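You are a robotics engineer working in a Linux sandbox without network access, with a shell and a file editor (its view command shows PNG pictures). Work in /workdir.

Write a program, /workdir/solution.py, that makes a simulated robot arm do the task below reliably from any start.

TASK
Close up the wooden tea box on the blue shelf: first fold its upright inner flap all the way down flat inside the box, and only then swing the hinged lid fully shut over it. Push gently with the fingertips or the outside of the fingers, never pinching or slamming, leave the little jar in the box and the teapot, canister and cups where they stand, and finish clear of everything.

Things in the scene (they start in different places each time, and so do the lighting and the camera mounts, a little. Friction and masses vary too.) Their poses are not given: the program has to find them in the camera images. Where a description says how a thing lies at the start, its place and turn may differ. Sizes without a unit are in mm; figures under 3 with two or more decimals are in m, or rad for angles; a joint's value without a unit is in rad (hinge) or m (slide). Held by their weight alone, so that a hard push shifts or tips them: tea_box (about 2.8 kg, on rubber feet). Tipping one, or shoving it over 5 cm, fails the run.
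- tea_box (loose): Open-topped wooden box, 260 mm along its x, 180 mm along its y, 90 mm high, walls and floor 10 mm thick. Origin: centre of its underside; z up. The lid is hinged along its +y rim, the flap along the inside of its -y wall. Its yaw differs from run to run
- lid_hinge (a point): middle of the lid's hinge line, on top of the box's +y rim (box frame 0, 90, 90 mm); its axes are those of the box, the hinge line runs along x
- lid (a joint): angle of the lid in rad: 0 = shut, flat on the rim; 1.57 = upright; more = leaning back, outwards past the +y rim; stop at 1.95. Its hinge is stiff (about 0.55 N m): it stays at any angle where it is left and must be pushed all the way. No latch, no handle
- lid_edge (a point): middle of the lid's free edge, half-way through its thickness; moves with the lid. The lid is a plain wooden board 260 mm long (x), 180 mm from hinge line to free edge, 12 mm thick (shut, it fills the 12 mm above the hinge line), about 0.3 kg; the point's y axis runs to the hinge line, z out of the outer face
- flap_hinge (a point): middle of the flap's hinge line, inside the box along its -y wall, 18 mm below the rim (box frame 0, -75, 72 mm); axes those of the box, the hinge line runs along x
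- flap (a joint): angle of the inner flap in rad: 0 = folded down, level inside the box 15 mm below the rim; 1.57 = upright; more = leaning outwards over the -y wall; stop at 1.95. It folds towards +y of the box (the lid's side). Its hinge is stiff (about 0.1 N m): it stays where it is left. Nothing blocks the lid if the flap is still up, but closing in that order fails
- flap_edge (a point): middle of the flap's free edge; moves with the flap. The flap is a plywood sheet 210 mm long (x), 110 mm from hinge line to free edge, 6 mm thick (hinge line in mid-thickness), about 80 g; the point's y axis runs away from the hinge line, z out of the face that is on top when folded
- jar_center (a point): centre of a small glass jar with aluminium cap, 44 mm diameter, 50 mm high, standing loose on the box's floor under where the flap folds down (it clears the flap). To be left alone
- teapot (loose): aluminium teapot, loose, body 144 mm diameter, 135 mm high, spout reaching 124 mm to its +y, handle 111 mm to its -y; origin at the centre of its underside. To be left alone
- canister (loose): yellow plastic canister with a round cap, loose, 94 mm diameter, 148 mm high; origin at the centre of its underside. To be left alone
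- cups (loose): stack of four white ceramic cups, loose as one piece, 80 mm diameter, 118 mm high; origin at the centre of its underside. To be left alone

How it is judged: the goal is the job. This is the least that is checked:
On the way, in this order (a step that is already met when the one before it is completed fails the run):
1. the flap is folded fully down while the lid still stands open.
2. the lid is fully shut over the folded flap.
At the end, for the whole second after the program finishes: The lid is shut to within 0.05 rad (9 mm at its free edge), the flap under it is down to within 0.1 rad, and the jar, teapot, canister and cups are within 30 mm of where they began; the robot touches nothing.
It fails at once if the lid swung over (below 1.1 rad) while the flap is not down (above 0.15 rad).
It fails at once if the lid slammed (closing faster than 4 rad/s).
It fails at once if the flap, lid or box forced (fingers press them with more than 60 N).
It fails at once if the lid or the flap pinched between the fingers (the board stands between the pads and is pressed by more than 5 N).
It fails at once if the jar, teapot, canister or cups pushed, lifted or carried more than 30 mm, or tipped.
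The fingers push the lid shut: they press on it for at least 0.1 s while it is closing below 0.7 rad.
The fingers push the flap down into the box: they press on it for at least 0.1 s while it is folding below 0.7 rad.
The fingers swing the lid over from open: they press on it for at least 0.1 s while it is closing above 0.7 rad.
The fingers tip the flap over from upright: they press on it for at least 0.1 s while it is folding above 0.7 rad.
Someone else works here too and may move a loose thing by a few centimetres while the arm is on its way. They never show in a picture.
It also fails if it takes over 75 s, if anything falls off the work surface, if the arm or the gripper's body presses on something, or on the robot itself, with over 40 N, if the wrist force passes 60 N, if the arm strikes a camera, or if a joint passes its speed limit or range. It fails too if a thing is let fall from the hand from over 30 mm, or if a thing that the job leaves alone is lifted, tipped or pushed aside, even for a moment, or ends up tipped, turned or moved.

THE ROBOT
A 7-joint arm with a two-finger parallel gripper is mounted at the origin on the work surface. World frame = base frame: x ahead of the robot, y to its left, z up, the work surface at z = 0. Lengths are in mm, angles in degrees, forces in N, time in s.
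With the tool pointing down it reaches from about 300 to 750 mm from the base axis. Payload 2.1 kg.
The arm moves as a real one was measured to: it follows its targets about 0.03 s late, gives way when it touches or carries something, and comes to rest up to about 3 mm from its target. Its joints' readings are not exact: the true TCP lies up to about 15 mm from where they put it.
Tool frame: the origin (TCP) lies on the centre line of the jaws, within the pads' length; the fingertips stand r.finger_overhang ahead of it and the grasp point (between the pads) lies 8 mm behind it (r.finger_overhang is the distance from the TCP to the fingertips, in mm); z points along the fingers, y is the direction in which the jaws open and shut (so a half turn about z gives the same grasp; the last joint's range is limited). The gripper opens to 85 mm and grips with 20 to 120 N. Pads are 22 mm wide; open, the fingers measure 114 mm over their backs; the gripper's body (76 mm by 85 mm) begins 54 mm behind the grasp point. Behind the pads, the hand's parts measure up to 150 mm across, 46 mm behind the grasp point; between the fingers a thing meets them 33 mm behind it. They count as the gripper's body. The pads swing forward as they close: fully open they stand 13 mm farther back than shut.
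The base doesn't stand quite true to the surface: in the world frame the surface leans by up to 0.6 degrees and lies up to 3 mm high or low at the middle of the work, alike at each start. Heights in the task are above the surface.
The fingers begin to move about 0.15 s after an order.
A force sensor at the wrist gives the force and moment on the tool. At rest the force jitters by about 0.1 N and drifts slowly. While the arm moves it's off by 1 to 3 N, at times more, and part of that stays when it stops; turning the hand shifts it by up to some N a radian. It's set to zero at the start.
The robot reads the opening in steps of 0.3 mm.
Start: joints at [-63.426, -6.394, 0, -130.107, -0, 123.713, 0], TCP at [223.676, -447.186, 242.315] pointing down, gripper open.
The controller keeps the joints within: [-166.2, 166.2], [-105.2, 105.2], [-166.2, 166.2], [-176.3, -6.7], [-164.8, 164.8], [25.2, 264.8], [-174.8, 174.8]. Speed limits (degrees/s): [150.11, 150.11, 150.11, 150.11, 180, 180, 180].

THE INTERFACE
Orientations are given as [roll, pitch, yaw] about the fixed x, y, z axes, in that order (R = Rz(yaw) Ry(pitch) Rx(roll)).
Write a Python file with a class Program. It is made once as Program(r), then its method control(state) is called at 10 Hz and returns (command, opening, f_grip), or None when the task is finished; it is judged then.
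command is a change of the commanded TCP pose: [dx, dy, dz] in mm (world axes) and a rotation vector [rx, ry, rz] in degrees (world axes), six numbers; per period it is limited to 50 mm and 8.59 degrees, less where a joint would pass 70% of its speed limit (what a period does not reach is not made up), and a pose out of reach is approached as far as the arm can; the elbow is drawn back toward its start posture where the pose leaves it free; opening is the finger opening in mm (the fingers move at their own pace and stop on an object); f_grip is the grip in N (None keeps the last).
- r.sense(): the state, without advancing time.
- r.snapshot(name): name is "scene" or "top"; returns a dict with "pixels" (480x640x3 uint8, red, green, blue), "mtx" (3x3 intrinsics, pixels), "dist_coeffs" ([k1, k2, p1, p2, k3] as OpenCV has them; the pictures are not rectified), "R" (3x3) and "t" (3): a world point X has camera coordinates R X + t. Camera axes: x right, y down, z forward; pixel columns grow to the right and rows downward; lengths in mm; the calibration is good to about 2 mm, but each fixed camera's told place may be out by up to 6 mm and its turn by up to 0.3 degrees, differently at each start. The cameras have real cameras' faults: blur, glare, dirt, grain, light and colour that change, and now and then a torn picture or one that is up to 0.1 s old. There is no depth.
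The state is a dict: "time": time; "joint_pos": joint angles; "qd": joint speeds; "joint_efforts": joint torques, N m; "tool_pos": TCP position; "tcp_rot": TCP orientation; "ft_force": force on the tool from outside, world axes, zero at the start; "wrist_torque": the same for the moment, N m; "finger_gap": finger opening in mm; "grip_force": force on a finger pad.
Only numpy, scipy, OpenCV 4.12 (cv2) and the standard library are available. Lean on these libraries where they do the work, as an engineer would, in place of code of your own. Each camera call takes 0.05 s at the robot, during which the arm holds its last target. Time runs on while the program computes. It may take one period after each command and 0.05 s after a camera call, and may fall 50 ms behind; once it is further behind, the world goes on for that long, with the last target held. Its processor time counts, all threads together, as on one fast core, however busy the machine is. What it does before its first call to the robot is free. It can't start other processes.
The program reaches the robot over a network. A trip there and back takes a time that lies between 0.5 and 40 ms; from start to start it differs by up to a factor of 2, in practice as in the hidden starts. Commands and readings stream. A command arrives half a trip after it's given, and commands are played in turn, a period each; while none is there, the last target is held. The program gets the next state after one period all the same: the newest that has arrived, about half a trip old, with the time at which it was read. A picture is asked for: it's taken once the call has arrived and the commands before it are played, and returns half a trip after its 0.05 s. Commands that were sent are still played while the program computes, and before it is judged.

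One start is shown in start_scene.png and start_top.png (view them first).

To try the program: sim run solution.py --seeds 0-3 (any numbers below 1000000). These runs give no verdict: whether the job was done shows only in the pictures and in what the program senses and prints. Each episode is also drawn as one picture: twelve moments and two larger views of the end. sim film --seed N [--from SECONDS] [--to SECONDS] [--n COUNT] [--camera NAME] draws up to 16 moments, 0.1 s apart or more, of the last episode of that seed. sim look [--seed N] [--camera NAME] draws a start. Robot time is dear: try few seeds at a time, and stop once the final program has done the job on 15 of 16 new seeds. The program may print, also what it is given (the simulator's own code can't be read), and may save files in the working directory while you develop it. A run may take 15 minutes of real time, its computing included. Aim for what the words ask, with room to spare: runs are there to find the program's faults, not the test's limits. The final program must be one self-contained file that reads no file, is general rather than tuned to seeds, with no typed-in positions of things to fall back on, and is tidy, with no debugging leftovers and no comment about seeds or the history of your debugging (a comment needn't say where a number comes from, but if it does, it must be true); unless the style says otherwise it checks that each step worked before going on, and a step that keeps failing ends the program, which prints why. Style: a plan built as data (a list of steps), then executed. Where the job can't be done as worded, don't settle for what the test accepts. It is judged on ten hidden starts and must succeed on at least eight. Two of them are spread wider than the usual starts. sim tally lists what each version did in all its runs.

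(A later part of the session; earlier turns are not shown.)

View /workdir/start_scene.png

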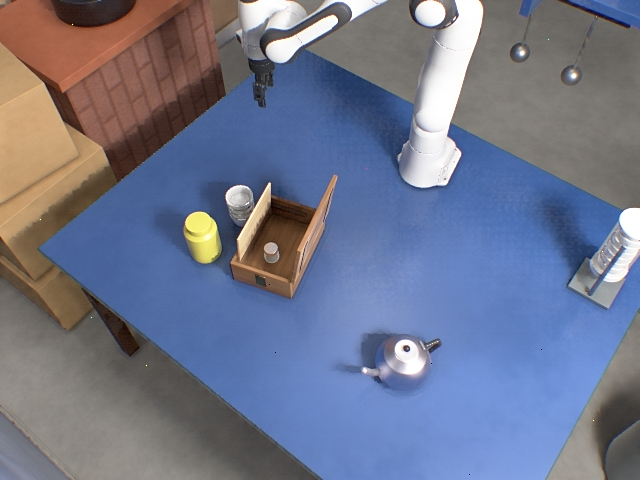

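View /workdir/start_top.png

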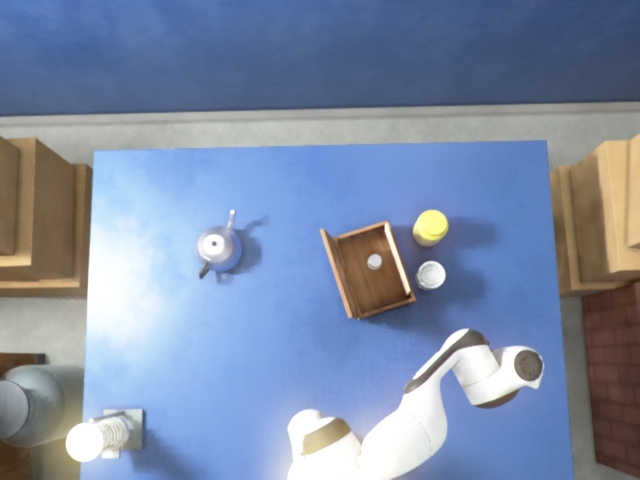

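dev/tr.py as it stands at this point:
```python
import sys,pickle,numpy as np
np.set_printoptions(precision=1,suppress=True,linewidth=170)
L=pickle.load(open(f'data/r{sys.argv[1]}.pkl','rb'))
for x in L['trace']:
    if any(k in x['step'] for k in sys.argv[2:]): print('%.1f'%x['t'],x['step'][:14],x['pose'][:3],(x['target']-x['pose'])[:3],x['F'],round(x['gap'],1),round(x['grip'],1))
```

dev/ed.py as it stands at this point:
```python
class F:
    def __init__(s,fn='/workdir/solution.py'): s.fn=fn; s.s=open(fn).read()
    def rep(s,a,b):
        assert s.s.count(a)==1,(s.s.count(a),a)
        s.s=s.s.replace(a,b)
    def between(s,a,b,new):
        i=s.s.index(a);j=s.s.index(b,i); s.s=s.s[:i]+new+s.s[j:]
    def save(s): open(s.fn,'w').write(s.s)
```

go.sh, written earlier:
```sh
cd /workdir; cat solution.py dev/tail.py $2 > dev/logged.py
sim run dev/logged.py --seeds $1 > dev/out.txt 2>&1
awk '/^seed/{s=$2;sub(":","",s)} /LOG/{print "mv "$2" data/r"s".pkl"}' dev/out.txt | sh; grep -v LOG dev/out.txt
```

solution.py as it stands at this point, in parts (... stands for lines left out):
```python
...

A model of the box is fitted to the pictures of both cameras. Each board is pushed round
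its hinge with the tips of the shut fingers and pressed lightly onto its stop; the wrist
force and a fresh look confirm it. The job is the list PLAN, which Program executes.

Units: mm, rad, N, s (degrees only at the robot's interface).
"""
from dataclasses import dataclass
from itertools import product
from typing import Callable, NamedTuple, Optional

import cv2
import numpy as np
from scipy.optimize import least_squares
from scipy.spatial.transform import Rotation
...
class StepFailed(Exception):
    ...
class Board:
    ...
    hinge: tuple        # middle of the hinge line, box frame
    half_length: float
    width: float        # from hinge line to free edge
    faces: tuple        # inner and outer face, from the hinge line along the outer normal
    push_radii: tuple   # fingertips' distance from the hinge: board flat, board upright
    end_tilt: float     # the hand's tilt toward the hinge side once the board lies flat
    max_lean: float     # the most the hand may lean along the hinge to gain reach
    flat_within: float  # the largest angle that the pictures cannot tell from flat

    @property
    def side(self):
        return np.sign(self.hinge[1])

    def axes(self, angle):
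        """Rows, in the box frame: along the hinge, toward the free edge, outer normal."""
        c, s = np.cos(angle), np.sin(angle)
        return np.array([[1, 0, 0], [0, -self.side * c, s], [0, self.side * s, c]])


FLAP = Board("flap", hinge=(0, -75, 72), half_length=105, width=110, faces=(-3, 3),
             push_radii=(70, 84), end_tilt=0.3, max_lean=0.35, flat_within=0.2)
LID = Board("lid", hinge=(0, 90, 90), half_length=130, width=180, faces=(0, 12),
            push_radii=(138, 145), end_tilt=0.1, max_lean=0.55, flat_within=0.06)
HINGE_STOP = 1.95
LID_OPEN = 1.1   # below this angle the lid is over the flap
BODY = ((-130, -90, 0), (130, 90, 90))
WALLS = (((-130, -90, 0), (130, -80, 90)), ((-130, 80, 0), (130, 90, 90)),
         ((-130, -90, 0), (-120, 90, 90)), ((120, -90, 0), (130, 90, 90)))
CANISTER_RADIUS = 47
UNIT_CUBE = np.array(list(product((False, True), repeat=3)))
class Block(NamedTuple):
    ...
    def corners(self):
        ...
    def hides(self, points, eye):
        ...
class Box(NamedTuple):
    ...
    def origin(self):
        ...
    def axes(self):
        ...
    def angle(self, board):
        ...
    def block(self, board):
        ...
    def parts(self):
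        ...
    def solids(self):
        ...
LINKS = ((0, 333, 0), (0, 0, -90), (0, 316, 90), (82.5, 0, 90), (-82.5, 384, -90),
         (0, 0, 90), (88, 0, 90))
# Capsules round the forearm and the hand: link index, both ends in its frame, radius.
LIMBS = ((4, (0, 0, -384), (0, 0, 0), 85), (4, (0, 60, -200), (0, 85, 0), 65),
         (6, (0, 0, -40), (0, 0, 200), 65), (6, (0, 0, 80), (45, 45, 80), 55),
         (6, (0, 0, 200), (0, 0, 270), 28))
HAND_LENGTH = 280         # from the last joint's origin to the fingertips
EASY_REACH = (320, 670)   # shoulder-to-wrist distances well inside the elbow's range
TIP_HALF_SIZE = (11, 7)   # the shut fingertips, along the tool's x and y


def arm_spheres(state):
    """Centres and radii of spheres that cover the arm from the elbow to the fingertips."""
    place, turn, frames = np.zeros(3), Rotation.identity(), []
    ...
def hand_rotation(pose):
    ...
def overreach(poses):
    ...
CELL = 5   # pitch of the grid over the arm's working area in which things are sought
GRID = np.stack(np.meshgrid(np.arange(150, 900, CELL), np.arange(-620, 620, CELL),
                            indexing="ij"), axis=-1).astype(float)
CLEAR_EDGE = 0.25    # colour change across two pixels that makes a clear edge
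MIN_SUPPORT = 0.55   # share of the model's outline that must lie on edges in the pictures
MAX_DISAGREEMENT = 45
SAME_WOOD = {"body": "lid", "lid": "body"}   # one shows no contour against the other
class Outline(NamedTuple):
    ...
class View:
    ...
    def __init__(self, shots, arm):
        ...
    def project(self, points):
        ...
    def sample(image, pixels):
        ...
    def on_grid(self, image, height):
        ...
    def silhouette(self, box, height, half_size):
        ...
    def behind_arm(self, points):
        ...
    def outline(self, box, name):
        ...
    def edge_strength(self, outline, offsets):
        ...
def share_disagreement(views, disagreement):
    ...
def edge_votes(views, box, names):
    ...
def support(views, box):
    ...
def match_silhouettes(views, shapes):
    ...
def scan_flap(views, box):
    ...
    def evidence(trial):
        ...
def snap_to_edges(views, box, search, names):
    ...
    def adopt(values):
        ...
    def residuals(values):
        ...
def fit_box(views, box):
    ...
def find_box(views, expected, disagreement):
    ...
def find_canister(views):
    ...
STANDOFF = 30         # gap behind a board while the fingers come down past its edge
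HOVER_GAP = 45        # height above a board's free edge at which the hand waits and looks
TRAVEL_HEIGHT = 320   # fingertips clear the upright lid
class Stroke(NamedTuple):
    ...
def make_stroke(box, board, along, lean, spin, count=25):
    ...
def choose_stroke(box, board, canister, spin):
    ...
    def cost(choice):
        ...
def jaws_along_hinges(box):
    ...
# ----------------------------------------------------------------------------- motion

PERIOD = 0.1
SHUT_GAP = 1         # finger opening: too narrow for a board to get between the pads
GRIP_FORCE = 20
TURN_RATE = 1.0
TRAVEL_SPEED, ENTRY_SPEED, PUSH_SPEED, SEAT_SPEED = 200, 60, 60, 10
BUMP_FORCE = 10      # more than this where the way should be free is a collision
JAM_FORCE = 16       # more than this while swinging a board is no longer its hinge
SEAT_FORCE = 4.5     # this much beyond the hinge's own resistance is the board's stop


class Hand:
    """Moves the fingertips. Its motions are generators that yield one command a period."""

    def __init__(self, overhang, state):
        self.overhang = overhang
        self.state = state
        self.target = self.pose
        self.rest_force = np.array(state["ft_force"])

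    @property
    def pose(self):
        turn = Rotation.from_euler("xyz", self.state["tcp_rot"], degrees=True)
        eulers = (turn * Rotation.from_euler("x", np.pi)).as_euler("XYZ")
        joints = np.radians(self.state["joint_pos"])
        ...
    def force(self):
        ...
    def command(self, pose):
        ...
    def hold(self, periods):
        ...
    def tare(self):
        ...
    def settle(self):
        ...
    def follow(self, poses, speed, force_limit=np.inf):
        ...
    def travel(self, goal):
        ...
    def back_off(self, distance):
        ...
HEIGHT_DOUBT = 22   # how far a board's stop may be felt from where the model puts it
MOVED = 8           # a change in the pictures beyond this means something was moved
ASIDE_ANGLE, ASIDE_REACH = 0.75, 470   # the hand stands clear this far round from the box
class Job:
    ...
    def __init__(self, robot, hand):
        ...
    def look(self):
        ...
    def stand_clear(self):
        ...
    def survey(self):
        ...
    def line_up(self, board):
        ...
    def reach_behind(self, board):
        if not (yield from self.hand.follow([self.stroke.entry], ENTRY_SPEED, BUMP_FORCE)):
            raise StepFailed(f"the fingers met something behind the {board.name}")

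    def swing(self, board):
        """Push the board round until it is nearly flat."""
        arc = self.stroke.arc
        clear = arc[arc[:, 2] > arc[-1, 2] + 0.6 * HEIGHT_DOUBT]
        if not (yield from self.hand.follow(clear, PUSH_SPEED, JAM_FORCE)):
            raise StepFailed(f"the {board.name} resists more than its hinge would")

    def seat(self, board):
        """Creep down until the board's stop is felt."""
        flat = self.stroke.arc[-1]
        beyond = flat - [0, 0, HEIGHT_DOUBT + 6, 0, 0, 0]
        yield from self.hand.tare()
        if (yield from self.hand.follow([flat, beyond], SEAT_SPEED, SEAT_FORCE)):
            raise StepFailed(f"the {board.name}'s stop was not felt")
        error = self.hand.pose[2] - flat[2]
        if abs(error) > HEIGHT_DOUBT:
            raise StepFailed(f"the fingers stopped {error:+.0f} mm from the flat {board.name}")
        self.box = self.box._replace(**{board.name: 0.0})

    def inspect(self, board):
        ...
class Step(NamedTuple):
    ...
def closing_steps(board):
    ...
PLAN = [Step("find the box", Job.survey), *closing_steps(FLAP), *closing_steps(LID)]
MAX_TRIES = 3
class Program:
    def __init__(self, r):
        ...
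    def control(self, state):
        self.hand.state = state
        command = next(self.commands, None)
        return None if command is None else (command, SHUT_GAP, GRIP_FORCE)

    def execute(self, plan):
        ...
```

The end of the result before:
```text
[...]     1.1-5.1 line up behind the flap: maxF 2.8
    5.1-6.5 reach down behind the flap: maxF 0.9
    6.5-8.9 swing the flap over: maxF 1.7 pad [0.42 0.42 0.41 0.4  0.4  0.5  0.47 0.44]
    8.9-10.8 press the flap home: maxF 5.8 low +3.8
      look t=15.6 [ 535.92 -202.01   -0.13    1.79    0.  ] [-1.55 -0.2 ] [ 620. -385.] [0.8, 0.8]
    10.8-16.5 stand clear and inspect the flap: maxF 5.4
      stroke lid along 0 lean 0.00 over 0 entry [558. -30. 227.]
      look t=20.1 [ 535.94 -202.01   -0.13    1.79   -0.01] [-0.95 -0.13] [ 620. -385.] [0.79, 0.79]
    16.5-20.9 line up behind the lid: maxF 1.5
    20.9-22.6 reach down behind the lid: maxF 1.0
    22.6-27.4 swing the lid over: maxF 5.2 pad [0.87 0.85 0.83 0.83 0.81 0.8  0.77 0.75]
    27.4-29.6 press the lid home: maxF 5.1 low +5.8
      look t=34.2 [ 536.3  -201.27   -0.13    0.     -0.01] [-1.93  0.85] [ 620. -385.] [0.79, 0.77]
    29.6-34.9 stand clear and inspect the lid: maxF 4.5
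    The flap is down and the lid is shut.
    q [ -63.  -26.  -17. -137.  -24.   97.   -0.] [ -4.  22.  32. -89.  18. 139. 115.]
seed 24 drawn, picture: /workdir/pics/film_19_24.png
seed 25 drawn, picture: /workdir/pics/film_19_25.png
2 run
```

```bash
cd /workdir; sim film --seed 31 --from 6.5 --to 12 --n 6 --camera scene;  sim film --seed 28 --from 24.5 --to 32.5 --n 6 --camera scene; ls -t pics | head -2; python3 dev/tr.py 28 "press the lid" | tail -12; python3 dev/tr.py 31 "swing"
```

View /workdir/pics/film_16_31.png

```text
picture: /workdir/pics/part_0_31.png
picture: /workdir/pics/part_1_28.png
part_1_28.png
part_0_31.png
31.4 press the lid  [512.8 122.3 117.1] [-0.1 -0.2 -2.4] [-0.6  0.   0.2] 1.1 1.1
31.5 press the lid  [512.7 122.1 116.1] [-0.1 -0.2 -2.4] [-0.4 -0.2  0.4] 1.1 1.1
31.6 press the lid  [512.7 122.  115.1] [-0.1 -0.2 -2.4] [-0.2 -0.   0.6] 1.1 1.1
31.7 press the lid  [512.6 121.9 114.2] [-0.1 -0.2 -2.4] [-0.3 -0.3  0.6] 1.1 1.1
31.8 press the lid  [512.6 121.7 113.2] [-0.2 -0.2 -2.4] [-0.  -0.2  0.4] 1.1 1.1
31.9 press the lid  [512.5 121.6 112.2] [-0.2 -0.2 -2.4] [-0.4  0.2  0.5] 1.1 1.1
32.0 press the lid  [512.4 121.5 111.3] [-0.2 -0.2 -2.4] [-0.2  0.3  0.3] 1.1 1.1
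32.1 press the lid  [512.4 121.4 110.3] [-0.2 -0.3 -2.4] [-0.5  0.3  0.6] 1.1 1.1
32.2 press the lid  [512.3 121.2 109.3] [-0.2 -0.3 -2.4] [-0.3  0.3  0.3] 1.1 1.1
32.3 press the lid  [512.3 121.1 108.4] [-0.2 -0.2 -2.4] [-0.2  0.4  0.5] 1.1 1.1
32.4 press the lid  [512.3 121.2 108. ] [-0.3 -0.2 -3.1] [-1.2  0.2  2.4] 1.1 2.1
32.5 press the lid  [512.4 121.2 107.8] [-0.3 -0.3 -3.9] [-1.9 -0.2  4.4] 1.1 3.2
6.9 swing the flap [ 534.2 -309.2  151. ] [ 0.2  1.  -0.3] [-0.1 -0.4  0.1] 1.1 0.0
7.0 swing the flap [ 534.7 -306.9  150.8] [-0.2  2.6 -0.2] [-0.3 -0.6 -0.3] 1.1 0.0
7.1 swing the flap [ 534.8 -301.7  150.8] [-0.2  3.3 -0.2] [-0.1 -0.2 -0.6] 1.1 0.0
7.2 swing the flap [ 535.  -295.   151.1] [-0.2  2.4 -0.4] [0.  0.3 0. ] 1.1 0.0
7.3 swing the flap [ 535.3 -288.8  151.3] [-0.3  2.1 -0.6] [0.2 0.1 0.2] 1.1 0.0
7.4 swing the flap [ 535.3 -283.4  151.1] [-0.1  2.5 -0.4] [-0.4  0.2 -0. ] 1.1 0.0
7.5 swing the flap [ 535.4 -278.3  151.4] [-0.1  3.   1. ] [-0.7 -1.  -0.1] 1.1 0.7
7.6 swing the flap [ 535.4 -273.6  153.2] [-0.   4.   0.9] [ 0.4 -1.2 -1.8] 1.1 0.7
7.7 swing the flap [ 535.6 -267.5  154.8] [-0.   3.6  0.6] [ 0.1 -1.2 -1.1] 1.1 0.6
7.8 swing the flap [ 535.8 -261.5  155.8] [-0.1  3.4  0.2] [-0.1 -1.1 -1.4] 1.1 0.6
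7.9 swing the flap [ 536.  -255.9  156. ] [-0.   3.7 -0.1] [ 0.2 -1.5 -1.3] 1.1 0.6
8.0 swing the flap [ 536.2 -250.1  155.6] [-0.1  3.7 -0.2] [ 0.2 -1.  -0.5] 1.1 0.6
8.1 swing the flap [ 536.3 -244.2  154.8] [-0.1  3.6 -0.3] [-0.6 -1.  -0.6] 1.1 0.5
8.2 swing the flap [ 536.5 -238.4  153.6] [-0.1  3.6 -0.5] [-0.3 -1.4 -0.6] 1.1 0.5
8.3 swing the flap [ 536.7 -232.8  152.1] [-0.1  3.5 -0.7] [-0.3 -1.5 -0.6] 1.1 0.5
8.4 swing the flap [ 536.9 -227.3  150.2] [-0.2  3.5 -0.9] [-0.2 -1.7 -0.5] 1.1 0.5
8.5 swing the flap [ 537.  -221.9  147.8] [-0.2  3.4 -1.1] [-0.4 -1.4 -0.3] 1.1 0.5
8.6 swing the flap [ 537.2 -216.7  145.1] [-0.2  3.3 -1.3] [-0.1 -1.2 -0. ] 1.1 0.5
8.7 swing the flap [ 537.4 -211.7  142. ] [-0.3  3.1 -1.5] [-0.3 -1.8 -0.3] 1.1 0.5
8.8 swing the flap [ 537.6 -207.   138.5] [-0.3  3.  -1.7] [ 0.2 -1.1  0.2] 1.1 0.5
8.9 swing the flap [ 537.7 -202.5  134.7] [-0.4  2.8 -1.8] [ 0.2 -1.2  0.2] 1.1 0.4
9.0 swing the flap [ 537.9 -198.3  130.6] [-0.4  2.6 -2. ] [ 0.4 -1.2  0.2] 1.1 0.4
9.1 swing the flap [ 537.8 -194.4  126.5] [-0.3  2.4 -2.5] [ 0.2 -1.1  0.4] 1.1 0.4
9.2 swing the flap [ 537.5 -190.6  122.3] [ 0.1  2.  -3.2] [ 0.7 -0.6  0.4] 1.1 0.4
9.3 swing the flap [ 537.4 -187.4  117.8] [ 0.3  1.6 -3.7] [ 0.6 -0.8  0.7] 1.1 0.4
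9.4 swing the flap [ 537.6 -184.4  112.5] [ 0.2  1.2 -3.7] [ 0.5 -0.4  0.6] 1.1 0.4
9.5 swing the flap [ 537.8 -181.8  106.9] [ 0.1  0.7 -3.6] [ 0.3 -0.3  0.8] 1.1 0.4
9.6 swing the flap [ 537.9 -179.7  101.4] [ 0.   0.2 -3.8] [0.2 0.1 0.8] 1.1 0.5
9.7 swing the flap [ 538.  -178.3   96.5] [-0.1 -0.4 -2.7] [0.1 0.7 0.7] 1.1 0.5
9.8 swing the flap [ 538.  -177.6   93.5] [-0.1 -0.7 -1.6] [0.4 0.8 0.3] 1.1 0.4
23.2 swing the lid  [617.7 -32.7 235.2] [ 0.4 -1.  -0.4] [0.3 0.2 0.4] 1.1 0.0
23.3 swing the lid  [617.7 -35.7 235.2] [ 0.3 -1.9 -0.4] [ 0.1  0.7 -0.3] 1.1 0.0
23.4 swing the lid  [617.8 -41.4 235.2] [ 0.1 -2.1 -0.4] [-0.1 -0.2 -0.1] 1.1 0.0
23.5 swing the lid  [617.8 -47.9 235.3] [-0.1 -1.4 -0.4] [ 0.  -0.4 -0. ] 1.1 0.0
23.6 swing the lid  [617.7 -53.5 235.3] [-0.3 -1.7 -0.5] [-0.3 -0.  -0. ] 1.1 0.0
23.7 swing the lid  [617.6 -59.  235.3] [-0.3 -2.1 -0.5] [-0.   0.1 -0.2] 1.1 0.0
23.8 swing the lid  [617.5 -63.5 235.5] [-0.4 -3.5 -0.1] [-0.6  3.7  0.4] 1.1 1.9
23.9 swing the lid  [617.4 -66.2 235.7] [-0.5 -6.6  0.2] [-0.1  4.8 -0.3] 1.1 2.0
24.0 swing the lid  [617.2 -72.6 236. ] [-0.4 -6.1  0.1] [0.4 4.  0. ] 1.1 1.9
24.1 swing the lid  [616.9 -79.6 236.1] [-0.4 -4.9 -0. ] [ 1.4  3.5 -1.7] 1.1 1.8
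24.2 swing the lid  [616.7 -85.2 235.8] [-0.4 -5.2 -0. ] [ 1.7  4.  -2.2] 1.1 1.7
24.3 swing the lid  [616.5 -90.3 235.4] [-0.4 -5.9 -0.1] [ 2.   3.7 -2.3] 1.1 1.7
24.4 swing the lid  [616.4 -96.2 234.7] [-0.4 -5.8 -0.1] [ 2.3  4.6 -2.2] 1.1 1.6
24.5 swing the lid  [ 616.  -102.4  233.8] [-0.2 -5.4 -0.3] [ 1.8  3.7 -1.9] 1.1 1.6
24.6 swing the lid  [ 615.7 -108.1  232.8] [-0.1 -5.4 -0.5] [ 1.6  3.8 -1.1] 1.1 1.5
24.7 swing the lid  [ 615.5 -113.7  231.5] [-0.1 -5.6 -0.6] [ 1.8  3.8 -1.4] 1.1 1.5
24.8 swing the lid  [ 615.3 -119.4  230. ] [-0.  -5.5 -0.8] [ 1.6  3.6 -1.5] 1.1 1.5
24.9 swing the lid  [ 615.  -125.1  228.2] [ 0.  -5.4 -0.9] [ 1.4  3.4 -0.6] 1.1 1.4
25.0 swing the lid  [ 614.8 -130.6  226.3] [ 0.1 -5.3 -1.1] [ 1.4  3.4 -1. ] 1.1 1.4
25.1 swing the lid  [ 614.6 -136.   224.1] [ 0.1 -5.3 -1.3] [ 1.5  3.6 -1.3] 1.1 1.3
25.2 swing the lid  [ 614.4 -141.4  221.7] [ 0.2 -5.2 -1.4] [ 1.2  3.6 -0.7] 1.1 1.3
25.3 swing the lid  [ 614.1 -146.7  219.1] [ 0.3 -5.  -1.7] [ 0.8  3.4 -0.5] 1.1 1.3
25.4 swing the lid  [ 613.9 -151.8  216.2] [ 0.3 -5.  -1.8] [ 0.5  3.5 -0.4] 1.1 1.3
25.5 swing the lid  [ 613.7 -156.9  213.3] [ 0.3 -4.8 -2. ] [0.8 3.3 0.1] 1.1 1.2
25.6 swing the lid  [ 613.6 -161.7  210. ] [ 0.3 -4.8 -2.2] [0.6 3.2 0.5] 1.1 1.2
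25.7 swing the lid  [ 613.5 -166.4  206.5] [ 0.2 -4.7 -2.2] [0.6 4.  0. ] 1.1 1.2
25.8 swing the lid  [ 613.4 -171.   202.8] [ 0.2 -4.6 -2.4] [1.4 3.1 0.1] 1.1 1.1
25.9 swing the lid  [ 613.2 -175.5  199.1] [ 0.2 -4.4 -2.5] [1.  3.1 0.4] 1.1 1.1
26.0 swing the lid  [ 613.1 -179.8  195.1] [ 0.2 -4.3 -2.7] [0.6 3.  0.2] 1.1 1.1
26.1 swing the lid  [ 613.  -183.9  190.9] [ 0.2 -4.2 -2.8] [0.6 2.9 1. ] 1.1 1.0
26.2 swing the lid  [ 612.9 -187.8  186.5] [ 0.2 -4.1 -2.9] [0.6 2.7 0.7] 1.1 1.0
26.3 swing the lid  [ 612.8 -191.7  182. ] [ 0.2 -3.8 -3.1] [0.9 2.3 0.6] 1.1 1.0
26.4 swing the lid  [ 612.7 -195.2  177.4] [ 0.2 -3.7 -3.2] [0.8 2.5 1.3] 1.1 1.0
26.5 swing the lid  [ 612.6 -198.6  172.6] [ 0.2 -3.5 -3.3] [1.1 2.1 0.8] 1.1 0.9
26.6 swing the lid  [ 612.5 -201.7  167.6] [ 0.1 -3.5 -3.4] [0.4 2.1 0.8] 1.1 0.9
26.7 swing the lid  [ 612.5 -204.7  162.5] [ 0.1 -3.3 -3.5] [0.4 2.5 1.5] 1.1 0.9
26.8 swing the lid  [ 612.4 -207.4  157.4] [ 0.1 -3.1 -3.6] [0.4 2.2 1.4] 1.1 0.9
26.9 swing the lid  [ 612.3 -209.9  152.1] [ 0.1 -3.1 -3.6] [0.8 1.9 1.6] 1.1 0.9
27.0 swing the lid  [ 612.3 -212.2  146.7] [ 0.  -2.8 -3.7] [1.  1.7 1.5] 1.1 0.9
27.1 swing the lid  [ 612.2 -214.3  141.2] [ 0.  -2.7 -3.8] [0.9 2.2 1.5] 1.1 0.8
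27.2 swing the lid  [ 612.2 -216.1  135.7] [ 0.  -2.5 -3.9] [1.1 1.1 1.6] 1.1 0.8
27.3 swing the lid  [ 612.2 -217.7  130.1] [ 0.  -2.3 -4. ] [0.3 1.4 1.3] 1.1 0.8
27.4 swing the lid  [ 612.2 -219.1  124.9] [-0.  -1.8 -2.6] [0.7 0.9 1. ] 1.1 0.8
27.5 swing the lid  [ 612.2 -219.8  122. ] [-0.  -1.5 -1.6] [0.2 1.2 1.3] 1.1 0.8
```

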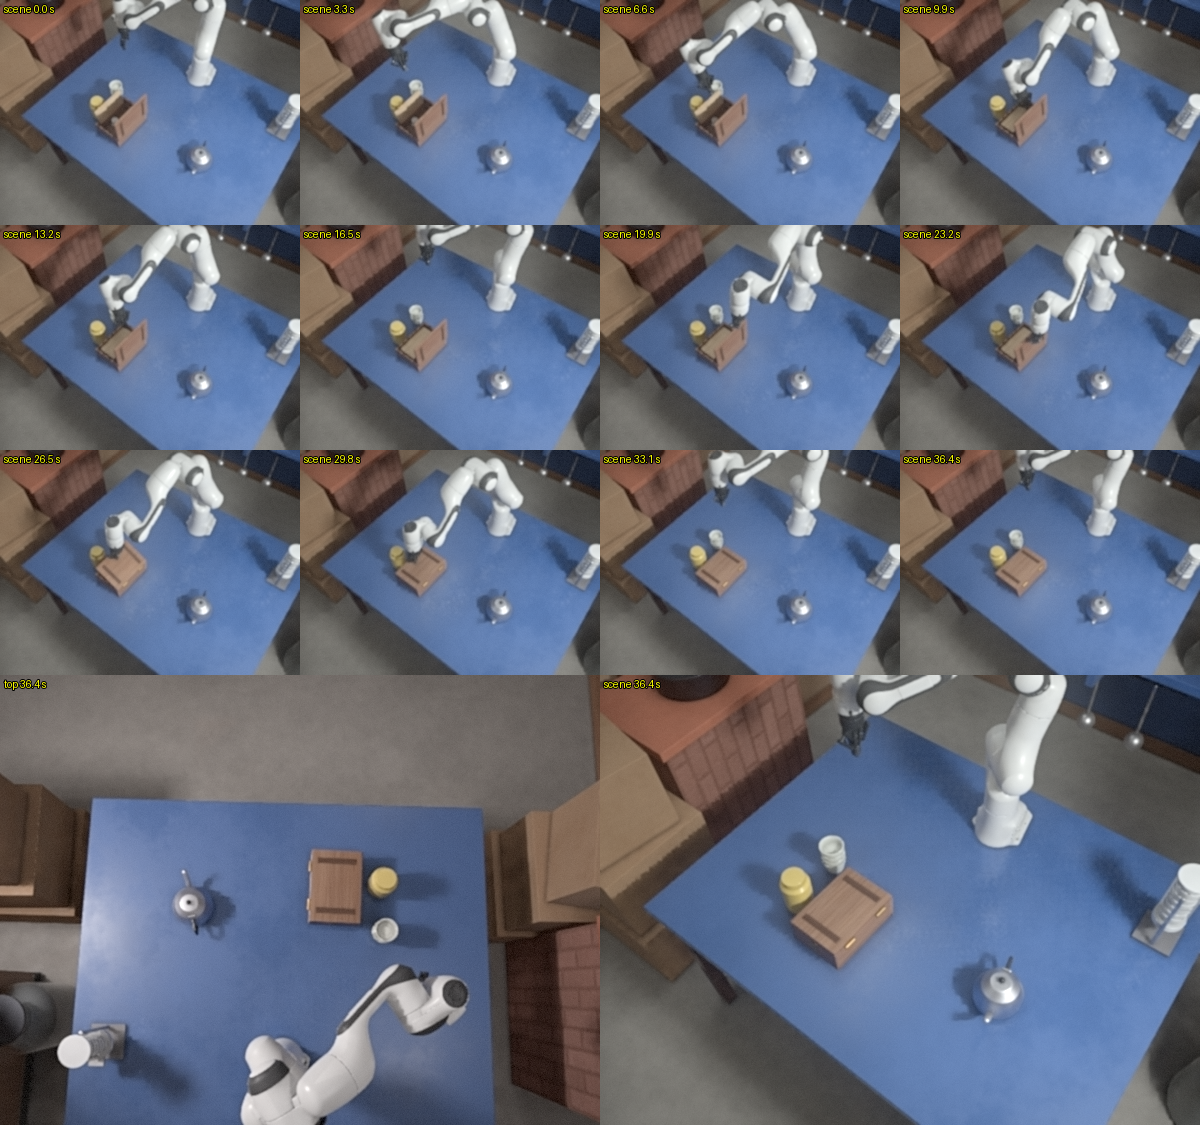

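View /workdir/pics/part_1_28.png

```bash
cd /workdir; python3 - <<'E'
import sys;sys.path.insert(0,'dev')
from ed import F
f=F()
f.rep("flat_within=0.2","flat_within=0.14")
f.rep("flat_within=0.06","flat_within=0.05")
f.rep("the largest angle that the pictures cannot tell from flat","the largest angle in the pictures that passes as flat")
f.rep("(320, 670)","(320, 680)")
f.between('''        """Push the board round until''',"    def seat(self",'''        """Push the board round until it is nearly flat; the pads must still feel it there."""
        arc = self.stroke.arc
        clear = arc[arc[:, 2] > arc[-1, 2] + 0.6 * HEIGHT_DOUBT]
        if not (yield from self.hand.follow(clear, PUSH_SPEED, JAM_FORCE)):
            raise StepFailed(f"the {board.name} resists more than its hinge would")
        surely_met = arc[0, 2] - self.hand.target[2] > HEIGHT_DOUBT
        if surely_met and max(self.hand.pad_forces) < TOUCH_FORCE:
            raise StepFailed(f"the fingers missed the {board.name} or slipped off it")

''')
f.rep('''        self.state = state
        self.target = self.pose
        self.rest_force = np.array(state["ft_force"])
''','''        self.state = state
        self.pad_forces = deque(maxlen=6)
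        self.target = self.pose
        self.rest_force = np.array(state["ft_force"])

    def update(self, state):
        self.state = state
        self.pad_forces.append(state["grip_force"])
''')
f.rep("self.hand.state = state","self.hand.update(state)")
f.rep("from dataclasses","from collections import deque\nfrom dataclasses")
f.rep("BUMP_FORCE = 10 ","TOUCH_FORCE = 0.1    # more than this on a pad is contact\nBUMP_FORCE = 10 ")
f.rep("[self.stroke.entry], ENTRY_SPEED, BUMP_FORCE","[self.stroke.entry], ENTRY_SPEED, BUMP_FORCE")
f.rep("BUMP_FORCE = 10      # more than this where the way should be free is a collision","BUMP_FORCE = 6       # more than this while reaching behind a board is a collision")
f.rep("# more than this while swinging a board is no longer its hinge","# more than this while travelling or swinging a board is an obstacle")
f.save()
E
sh dev/go.sh 11-14;  sh dev/go.sh 35; sh dev/go.sh 39
```

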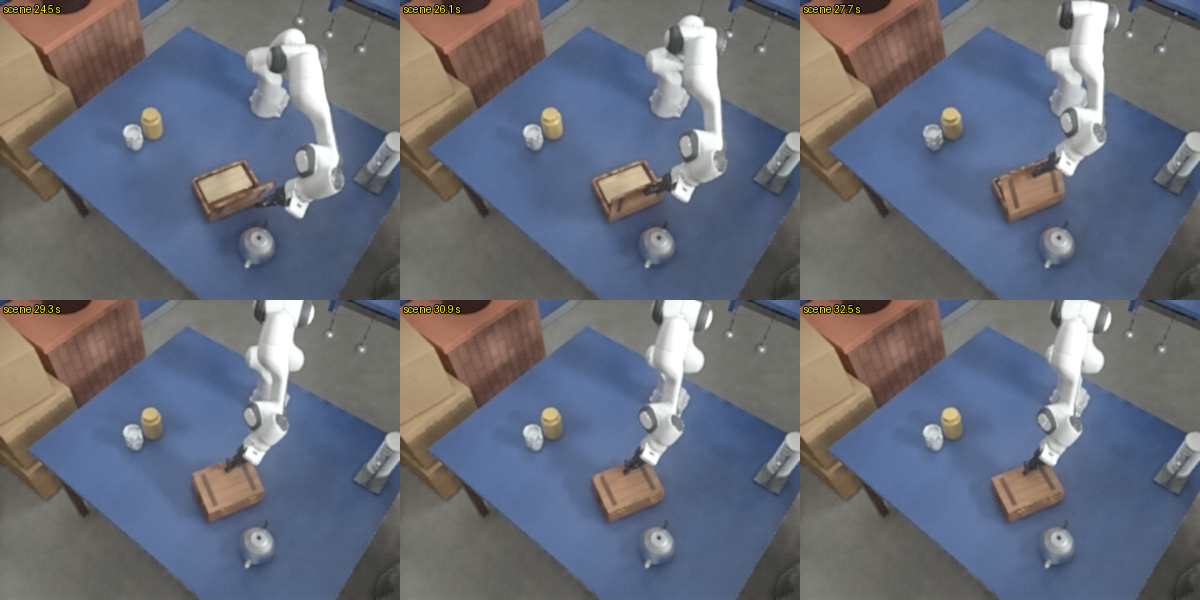

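```text
seed 11: ran (44.79 s, 3.19 s of it while the program computed)
  peaks (forces smoothed over 0.04 s; joint_speed as a share of its limit): {'wrist_N': 5.68, 'joint_speed': 0.33}
  printed:
      look t=0.0 [603.56 -89.22  -0.47   1.56   1.78] [-5.72  2.22] [ 580. -395.] [0.78, 0.78, 0.77, 0.5]
    0.0-1.1 find the box: maxF 0.1
      stroke flap along 0 lean 0.00 over 0 entry [ 542. -210.  151.]
      look t=4.9 [603.72 -89.06  -0.47   1.56   1.78] [-5.59  2.47] [ 590. -390.] [0.77, 0.66]
    1.1-5.7 line up behind the flap: maxF 2.5
    5.7-7.3 reach down behind the flap: maxF 0.9
    7.3-10.3 swing the flap over: maxF 2.4 pad [0.49 0.48 0.47 0.46 0.46 0.56 0.55 0.51]
    10.3-12.1 press the flap home: maxF 5.7 low +3.7
      look t=17.0 [603.17 -89.64  -0.47   1.56   0.08] [-5.43  3.22] [ 580. -395.] [0.74, 0.74]
    12.1-17.9 stand clear and inspect the flap: maxF 5.1
      stroke lid along 0 lean 0.00 over 0 entry [667.  36. 236.]
      look t=21.6 [603.17 -89.64  -0.47   1.56   0.08] [-5.43  3.22] [ 580. -395.] [0.54, 0.42]
    17.9-21.6 line up behind the lid: maxF 1.6
    'line up behind the lid' failed: the box cannot be made out in the pictures
      look t=27.1 [603.21 -89.71  -0.47   1.56   0.08] [-5.46  3.14] [ 580. -395.] [0.74, 0.74]
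      stroke lid along 0 lean 0.00 over 0 entry [667.  36. 236.]
      look t=31.6 [603.21 -89.71  -0.47   1.56   0.08] [-5.46  3.14] [ 580. -395.] [0.54, 0.42]
    21.6-31.6 line up behind the lid: maxF 1.8
    'line up behind the lid' failed: the box cannot be made out in the pictures
      look t=37.0 [603.18 -89.66  -0.47   1.56   0.08] [-5.3   3.17] [ 580. -395.] [0.74, 0.74]
      stroke lid along 0 lean 0.00 over 0 entry [667.  36. 236.]
      look t=41.6 [603.18 -89.66  -0.47   1.56   0.08] [-5.3   3.17] [ 580. -395.] [0.54, 0.54]
    31.6-41.6 line up behind the lid: maxF 1.5
    'line up behind the lid' failed: the box cannot be made out in the pictures
    Giving up: 'line up behind the lid' failed 3 times.
    q [ -63.  -18.  -18. -130.  -12.   77. -112.] [  6.  34.  17. -47.  25. 142.   0.]
seed 12: ran (36.93 s, 2.05 s of it while the program computed)
  peaks (forces smoothed over 0.04 s; joint_speed as a share of its limit): {'wrist_N': 6.53, 'joint_speed': 0.31}
  printed:
      look t=0.0 [619.25  32.    -0.33   1.55   1.75] [-4.21  2.23] [ 445. -320.] [0.82, 0.82, 0.5, 0.82]
    0.0-1.1 find the box: maxF 0.1
      stroke flap along 0 lean 0.00 over 0 entry [576. -95. 152.]
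      look t=5.1 [619.45  32.9   -0.33   1.54   1.75] [-3.88  3.74] [ 445. -320.] [0.8, 0.63]
    1.1-5.8 line up behind the flap: maxF 2.5
    5.8-7.3 reach down behind the flap: maxF 1.0
    7.3-10.2 swing the flap over: maxF 2.2 pad [0.39 0.38 0.38 0.37 0.36 0.45 0.42 0.38]
    10.2-12.0 press the flap home: maxF 5.2 low +2.9
      look t=16.9 [619.22  32.89  -0.33   1.54   0.03] [-4.28  4.47] [ 450. -310.] [0.82, 0.82]
    12.0-17.8 stand clear and inspect the flap: maxF 4.5
      stroke lid along 0 lean 0.00 over 0 entry [664. 164. 236.]
      look t=21.5 [619.23  32.85  -0.32   1.54   0.12] [-4.91  4.75] [ 445. -320.] [0.85, 0.85]
    17.8-22.3 line up behind the lid: maxF 1.5
    22.3-23.9 reach down behind the lid: maxF 0.6
    23.9-28.2 swing the lid over: maxF 4.5 pad [0.8  0.78 0.77 0.75 0.74 0.74 0.7  0.68]
    28.2-30.3 press the lid home: maxF 5.0 low +4.1
      look t=34.9 [618.94  31.98  -0.32  -0.02   0.12] [-4.57  3.5 ] [ 450. -310.] [0.85, 0.84]
    30.3-35.6 stand clear and inspect the lid: maxF 4.7
    The flap is down and the lid is shut.
    q [ -63.  -16.  -16. -130.  -12.   93. -109.] [ 14.  30.  16. -67.  23. 143.   0.]
seed 13: ran (36.15 s, 2.08 s of it while the program computed)
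  peaks (forces smoothed over 0.04 s; joint_speed as a share of its limit): {'wrist_N': 7.34, 'joint_speed': 0.25}
  printed:
      look t=0.0 [477.68  62.79  -0.24   1.52   1.76] [6.18 0.24] [ 450. -320.] [0.86, 0.86, 0.48, 0.86]
    0.0-1.2 find the box: maxF 0.1
      stroke flap along 0 lean 0.00 over 0 entry [446. -68. 152.]
      look t=5.2 [478.11  63.34  -0.24   1.51   1.76] [6.43 1.15] [ 450. -325.] [0.86, 0.86]
    1.2-6.0 line up behind the flap: maxF 2.7
    6.0-7.6 reach down behind the flap: maxF 0.8
    7.6-10.5 swing the flap over: maxF 2.1 pad [0.44 0.43 0.42 0.42 0.41 0.42 0.49 0.45]
    10.5-12.4 press the flap home: maxF 5.0 low +1.3
      look t=16.9 [477.64  62.77  -0.24   1.52   0.01] [6.07 1.21] [ 455. -315.] [0.78, 0.78]
    12.4-17.8 stand clear and inspect the flap: maxF 5.0
      stroke lid along 0 lean 0.00 over 0 entry [510. 194. 237.]
      look t=21.1 [477.24  62.93  -0.24   1.51  -0.01] [6.99 1.61] [ 450. -320.] [0.78, 0.64]
    17.8-21.8 line up behind the lid: maxF 2.2
    21.8-23.3 reach down behind the lid: maxF 1.1
    23.3-27.5 swing the lid over: maxF 4.7 pad [0.76 0.74 0.73 0.71 0.71 0.7  0.67 0.64]
    27.5-29.8 press the lid home: maxF 5.9 low +2.3
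      look t=34.1 [477.28  63.02  -0.24  -0.02  -0.01] [5.18 2.53] [ 455. -315.] [0.85, 0.85]
    29.8-34.8 stand clear and inspect the lid: maxF 5.7
    The flap is down and the lid is shut.
    q [ -63.  -21.  -17. -144.   -9.  105. -112.] [  14.    5.   20. -108.   34.  150.    0.]
seed 14: ran (39.1 s, 2.18 s of it while the program computed)
  peaks (forces smoothed over 0.04 s; joint_speed as a share of its limit): {'wrist_N': 6.15, 'joint_speed': 0.33}
  printed:
      look t=0.0 [685.85  26.69   0.36   1.75   1.57] [-3.63 -3.23] [ 480. -275.] [0.84, 0.55, 0.73, 0.84]
    0.0-1.2 find the box: maxF 0.1
      stroke flap along -19 lean -0.12 over 0 entry [710. -91. 156.]
      look t=5.8 [685.36  26.83   0.36   1.75   1.57] [-4.25 -3.18] [ 485. -275.] [0.86, 0.76]
    1.2-6.6 line up behind the flap: maxF 2.5
    6.6-8.1 reach down behind the flap: maxF 0.9
    8.1-10.7 swing the flap over: maxF 1.6 pad [0.4  0.39 0.38 0.38 0.37 0.44 0.42 0.39]
    10.7-12.8 press the flap home: maxF 5.1 low +2.8
      look t=17.9 [685.85  25.82   0.36   1.76  -0.01] [-4.14 -3.73] [ 480. -275.] [0.86, 0.68]
    12.8-18.8 stand clear and inspect the flap: maxF 4.8
      stroke lid along 0 lean 0.00 over 0 entry [626. 185. 228.]
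      look t=22.6 [685.9   26.02   0.36   1.76  -0.01] [-3.91 -3.47] [ 480. -275.] [0.83, 0.68]
    18.8-23.4 line up behind the lid: maxF 1.4
    23.4-25.1 reach down behind the lid: maxF 0.6
    25.1-29.9 swing the lid over: maxF 5.2 pad [1.1  1.08 1.06 1.05 1.03 1.02 0.98 0.96]
    29.9-32.1 press the lid home: maxF 4.8 low +5.5
      look t=37.1 [685.22  26.01   0.36  -0.01  -0.01] [-5.67 -2.62] [ 480. -275.] [0.82, 0.81]
    32.1-37.8 stand clear and inspect the lid: maxF 3.4
    The flap is down and the lid is shut.
    q [ -63.  -21.  -15. -132.  -26.   93.   -0.] [ 21.  39.  25. -60.  16. 129. 105.]
seed 11 drawn, picture: /workdir/pics/film_23_11.png
seed 12 drawn, picture: /workdir/pics/film_23_12.png
seed 13 drawn, picture: /workdir/pics/film_23_13.png
seed 14 drawn, picture: /workdir/pics/film_23_14.png
4 run
seed 35: ran (54.82 s, 2.63 s of it while the program computed)
  peaks (forces smoothed over 0.04 s; joint_speed as a share of its limit): {'wrist_N': 6.22, 'joint_speed': 0.42}
  printed:
      look t=0.0 [647.07  82.98   0.44   1.83   1.72] [1.17 9.16] [ 645. -350.] [0.86, 0.46, 0.86, 0.42]
    0.0-1.1 find the box: maxF 0.0
      stroke flap along -19 lean 0.00 over 1 entry [686. -44. 153.]
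      look t=5.8 [646.83  83.08   0.44   1.83   1.71] [0.28 9.78] [ 645. -350.] [0.86, 0.29]
    1.1-6.6 line up behind the flap: maxF 2.6
    6.6-8.1 reach down behind the flap: maxF 0.9
    8.1-10.9 swing the flap over: maxF 2.2 pad [0.47 0.45 0.44 0.43 0.43 0.43 0.51 0.48]
    10.9-13.2 press the flap home: maxF 5.0 low +2.4
      look t=18.2 [647.18  82.05   0.45   1.83  -0.  ] [1.02 9.06] [ 645. -350.] [0.86, 0.27]
    13.2-19.1 stand clear and inspect the flap: maxF 4.6
      stroke lid along 0 lean 0.00 over 0 entry [570. 244. 224.]
      look t=22.9 [647.1   81.99   0.45   1.83  -0.  ] [0.68 8.78] [ 645. -350.] [0.85, 0.27]
    19.1-23.7 line up behind the lid: maxF 1.7
    23.7-25.5 reach down behind the lid: maxF 0.8
    25.5-30.4 swing the lid over: maxF 5.8 pad [0.96 0.96 0.93 0.93 0.91 0.91 0.87 0.86]
    30.4-32.6 press the lid home: maxF 4.7 low +4.7
      look t=37.5 [647.6   81.75   0.43   0.06  -0.  ] [-0.76  6.94] [ 645. -350.] [0.76, 0.78]
    32.6-38.2 stand clear and inspect the lid: maxF 3.1
    'stand clear and inspect the lid' failed: the lid is still 0.06 rad open
      stroke lid along 0 lean 0.00 over 0 entry [667.  40. 141.]
      look t=41.8 [643.83  82.84   0.42   0.09  -0.  ] [-6.08  6.25] [ 645. -350.] [0.8, 0.83]
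    38.2-42.5 line up behind the lid: maxF 1.7
    42.5-43.5 reach down behind the lid: maxF 1.1
    43.5-43.8 swing the lid over: maxF 0.3 pad [0. 0. 0.]
    43.8-47.9 press the lid home: maxF 5.4 low +4.6
      look t=52.8 [647.01  82.73   0.44   0.01  -0.  ] [-0.2   8.52] [ 645. -350.] [0.76, 0.73]
    47.9-53.5 stand clear and inspect the lid: maxF 5.0
    The flap is down and the lid is shut.
    q [ -63.  -24.  -15. -135.  -30.   83.   -0.] [ 28.  42.  30. -53.  13. 133. 111.]
seed 35 drawn, picture: /workdir/pics/film_24_35.png
1 run
seed 39: ran (37.64 s, 1.99 s of it while the program computed)
  peaks (forces smoothed over 0.04 s; joint_speed as a share of its limit): {'wrist_N': 7.92, 'joint_speed': 0.28}
  printed:
      look t=0.0 [619.99 -10.06  -0.19   1.59   1.78] [-4.77 -7.91] [ 615. -350.] [0.82, 0.82, 0.82, 0.45]
    0.0-1.1 find the box: maxF 0.1
      stroke flap along 0 lean 0.00 over 0 entry [ 594. -143.  151.]
      look t=5.2 [619.98  -9.97  -0.19   1.59   1.78] [-4.81 -7.74] [ 625. -345.] [0.82, 0.65]
    1.1-5.9 line up behind the flap: maxF 2.0
    5.9-7.5 reach down behind the flap: maxF 0.8
    7.5-10.5 swing the flap over: maxF 2.0 pad [0.45 0.44 0.43 0.43 0.42 0.52 0.5  0.46]
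    10.5-12.4 press the flap home: maxF 5.2 low +3.0
      look t=17.3 [619.56 -11.54  -0.19   1.6    0.  ] [-4.93 -8.04] [ 615. -350.] [0.76, 0.75]
    12.4-18.2 stand clear and inspect the flap: maxF 4.9
      stroke lid along 0 lean 0.00 over 0 entry [648. 133. 234.]
      look t=21.9 [619.22 -11.19  -0.19   1.6    0.02] [-5.15 -7.62] [ 615. -355.] [0.72, 0.72]
    18.2-22.7 line up behind the lid: maxF 1.4
    22.7-24.3 reach down behind the lid: maxF 0.9
    24.3-28.7 swing the lid over: maxF 5.4 pad [1.03 1.02 1.   0.99 1.   0.99 0.96 0.93]
    28.7-30.9 press the lid home: maxF 5.8 low +4.5
      look t=35.6 [620.17 -10.97  -0.2   -0.01   0.02] [-5.17 -7.54] [ 615. -350.] [0.78, 0.77]
    30.9-36.3 stand clear and inspect the lid: maxF 4.9
    The flap is down and the lid is shut.
    q [ -63.  -17.  -16. -130.  -15.   94. -121.] [ 13.  26.  19. -75.  21. 138.   0.]
seed 39 drawn, picture: /workdir/pics/film_25_39.png
1 run
```

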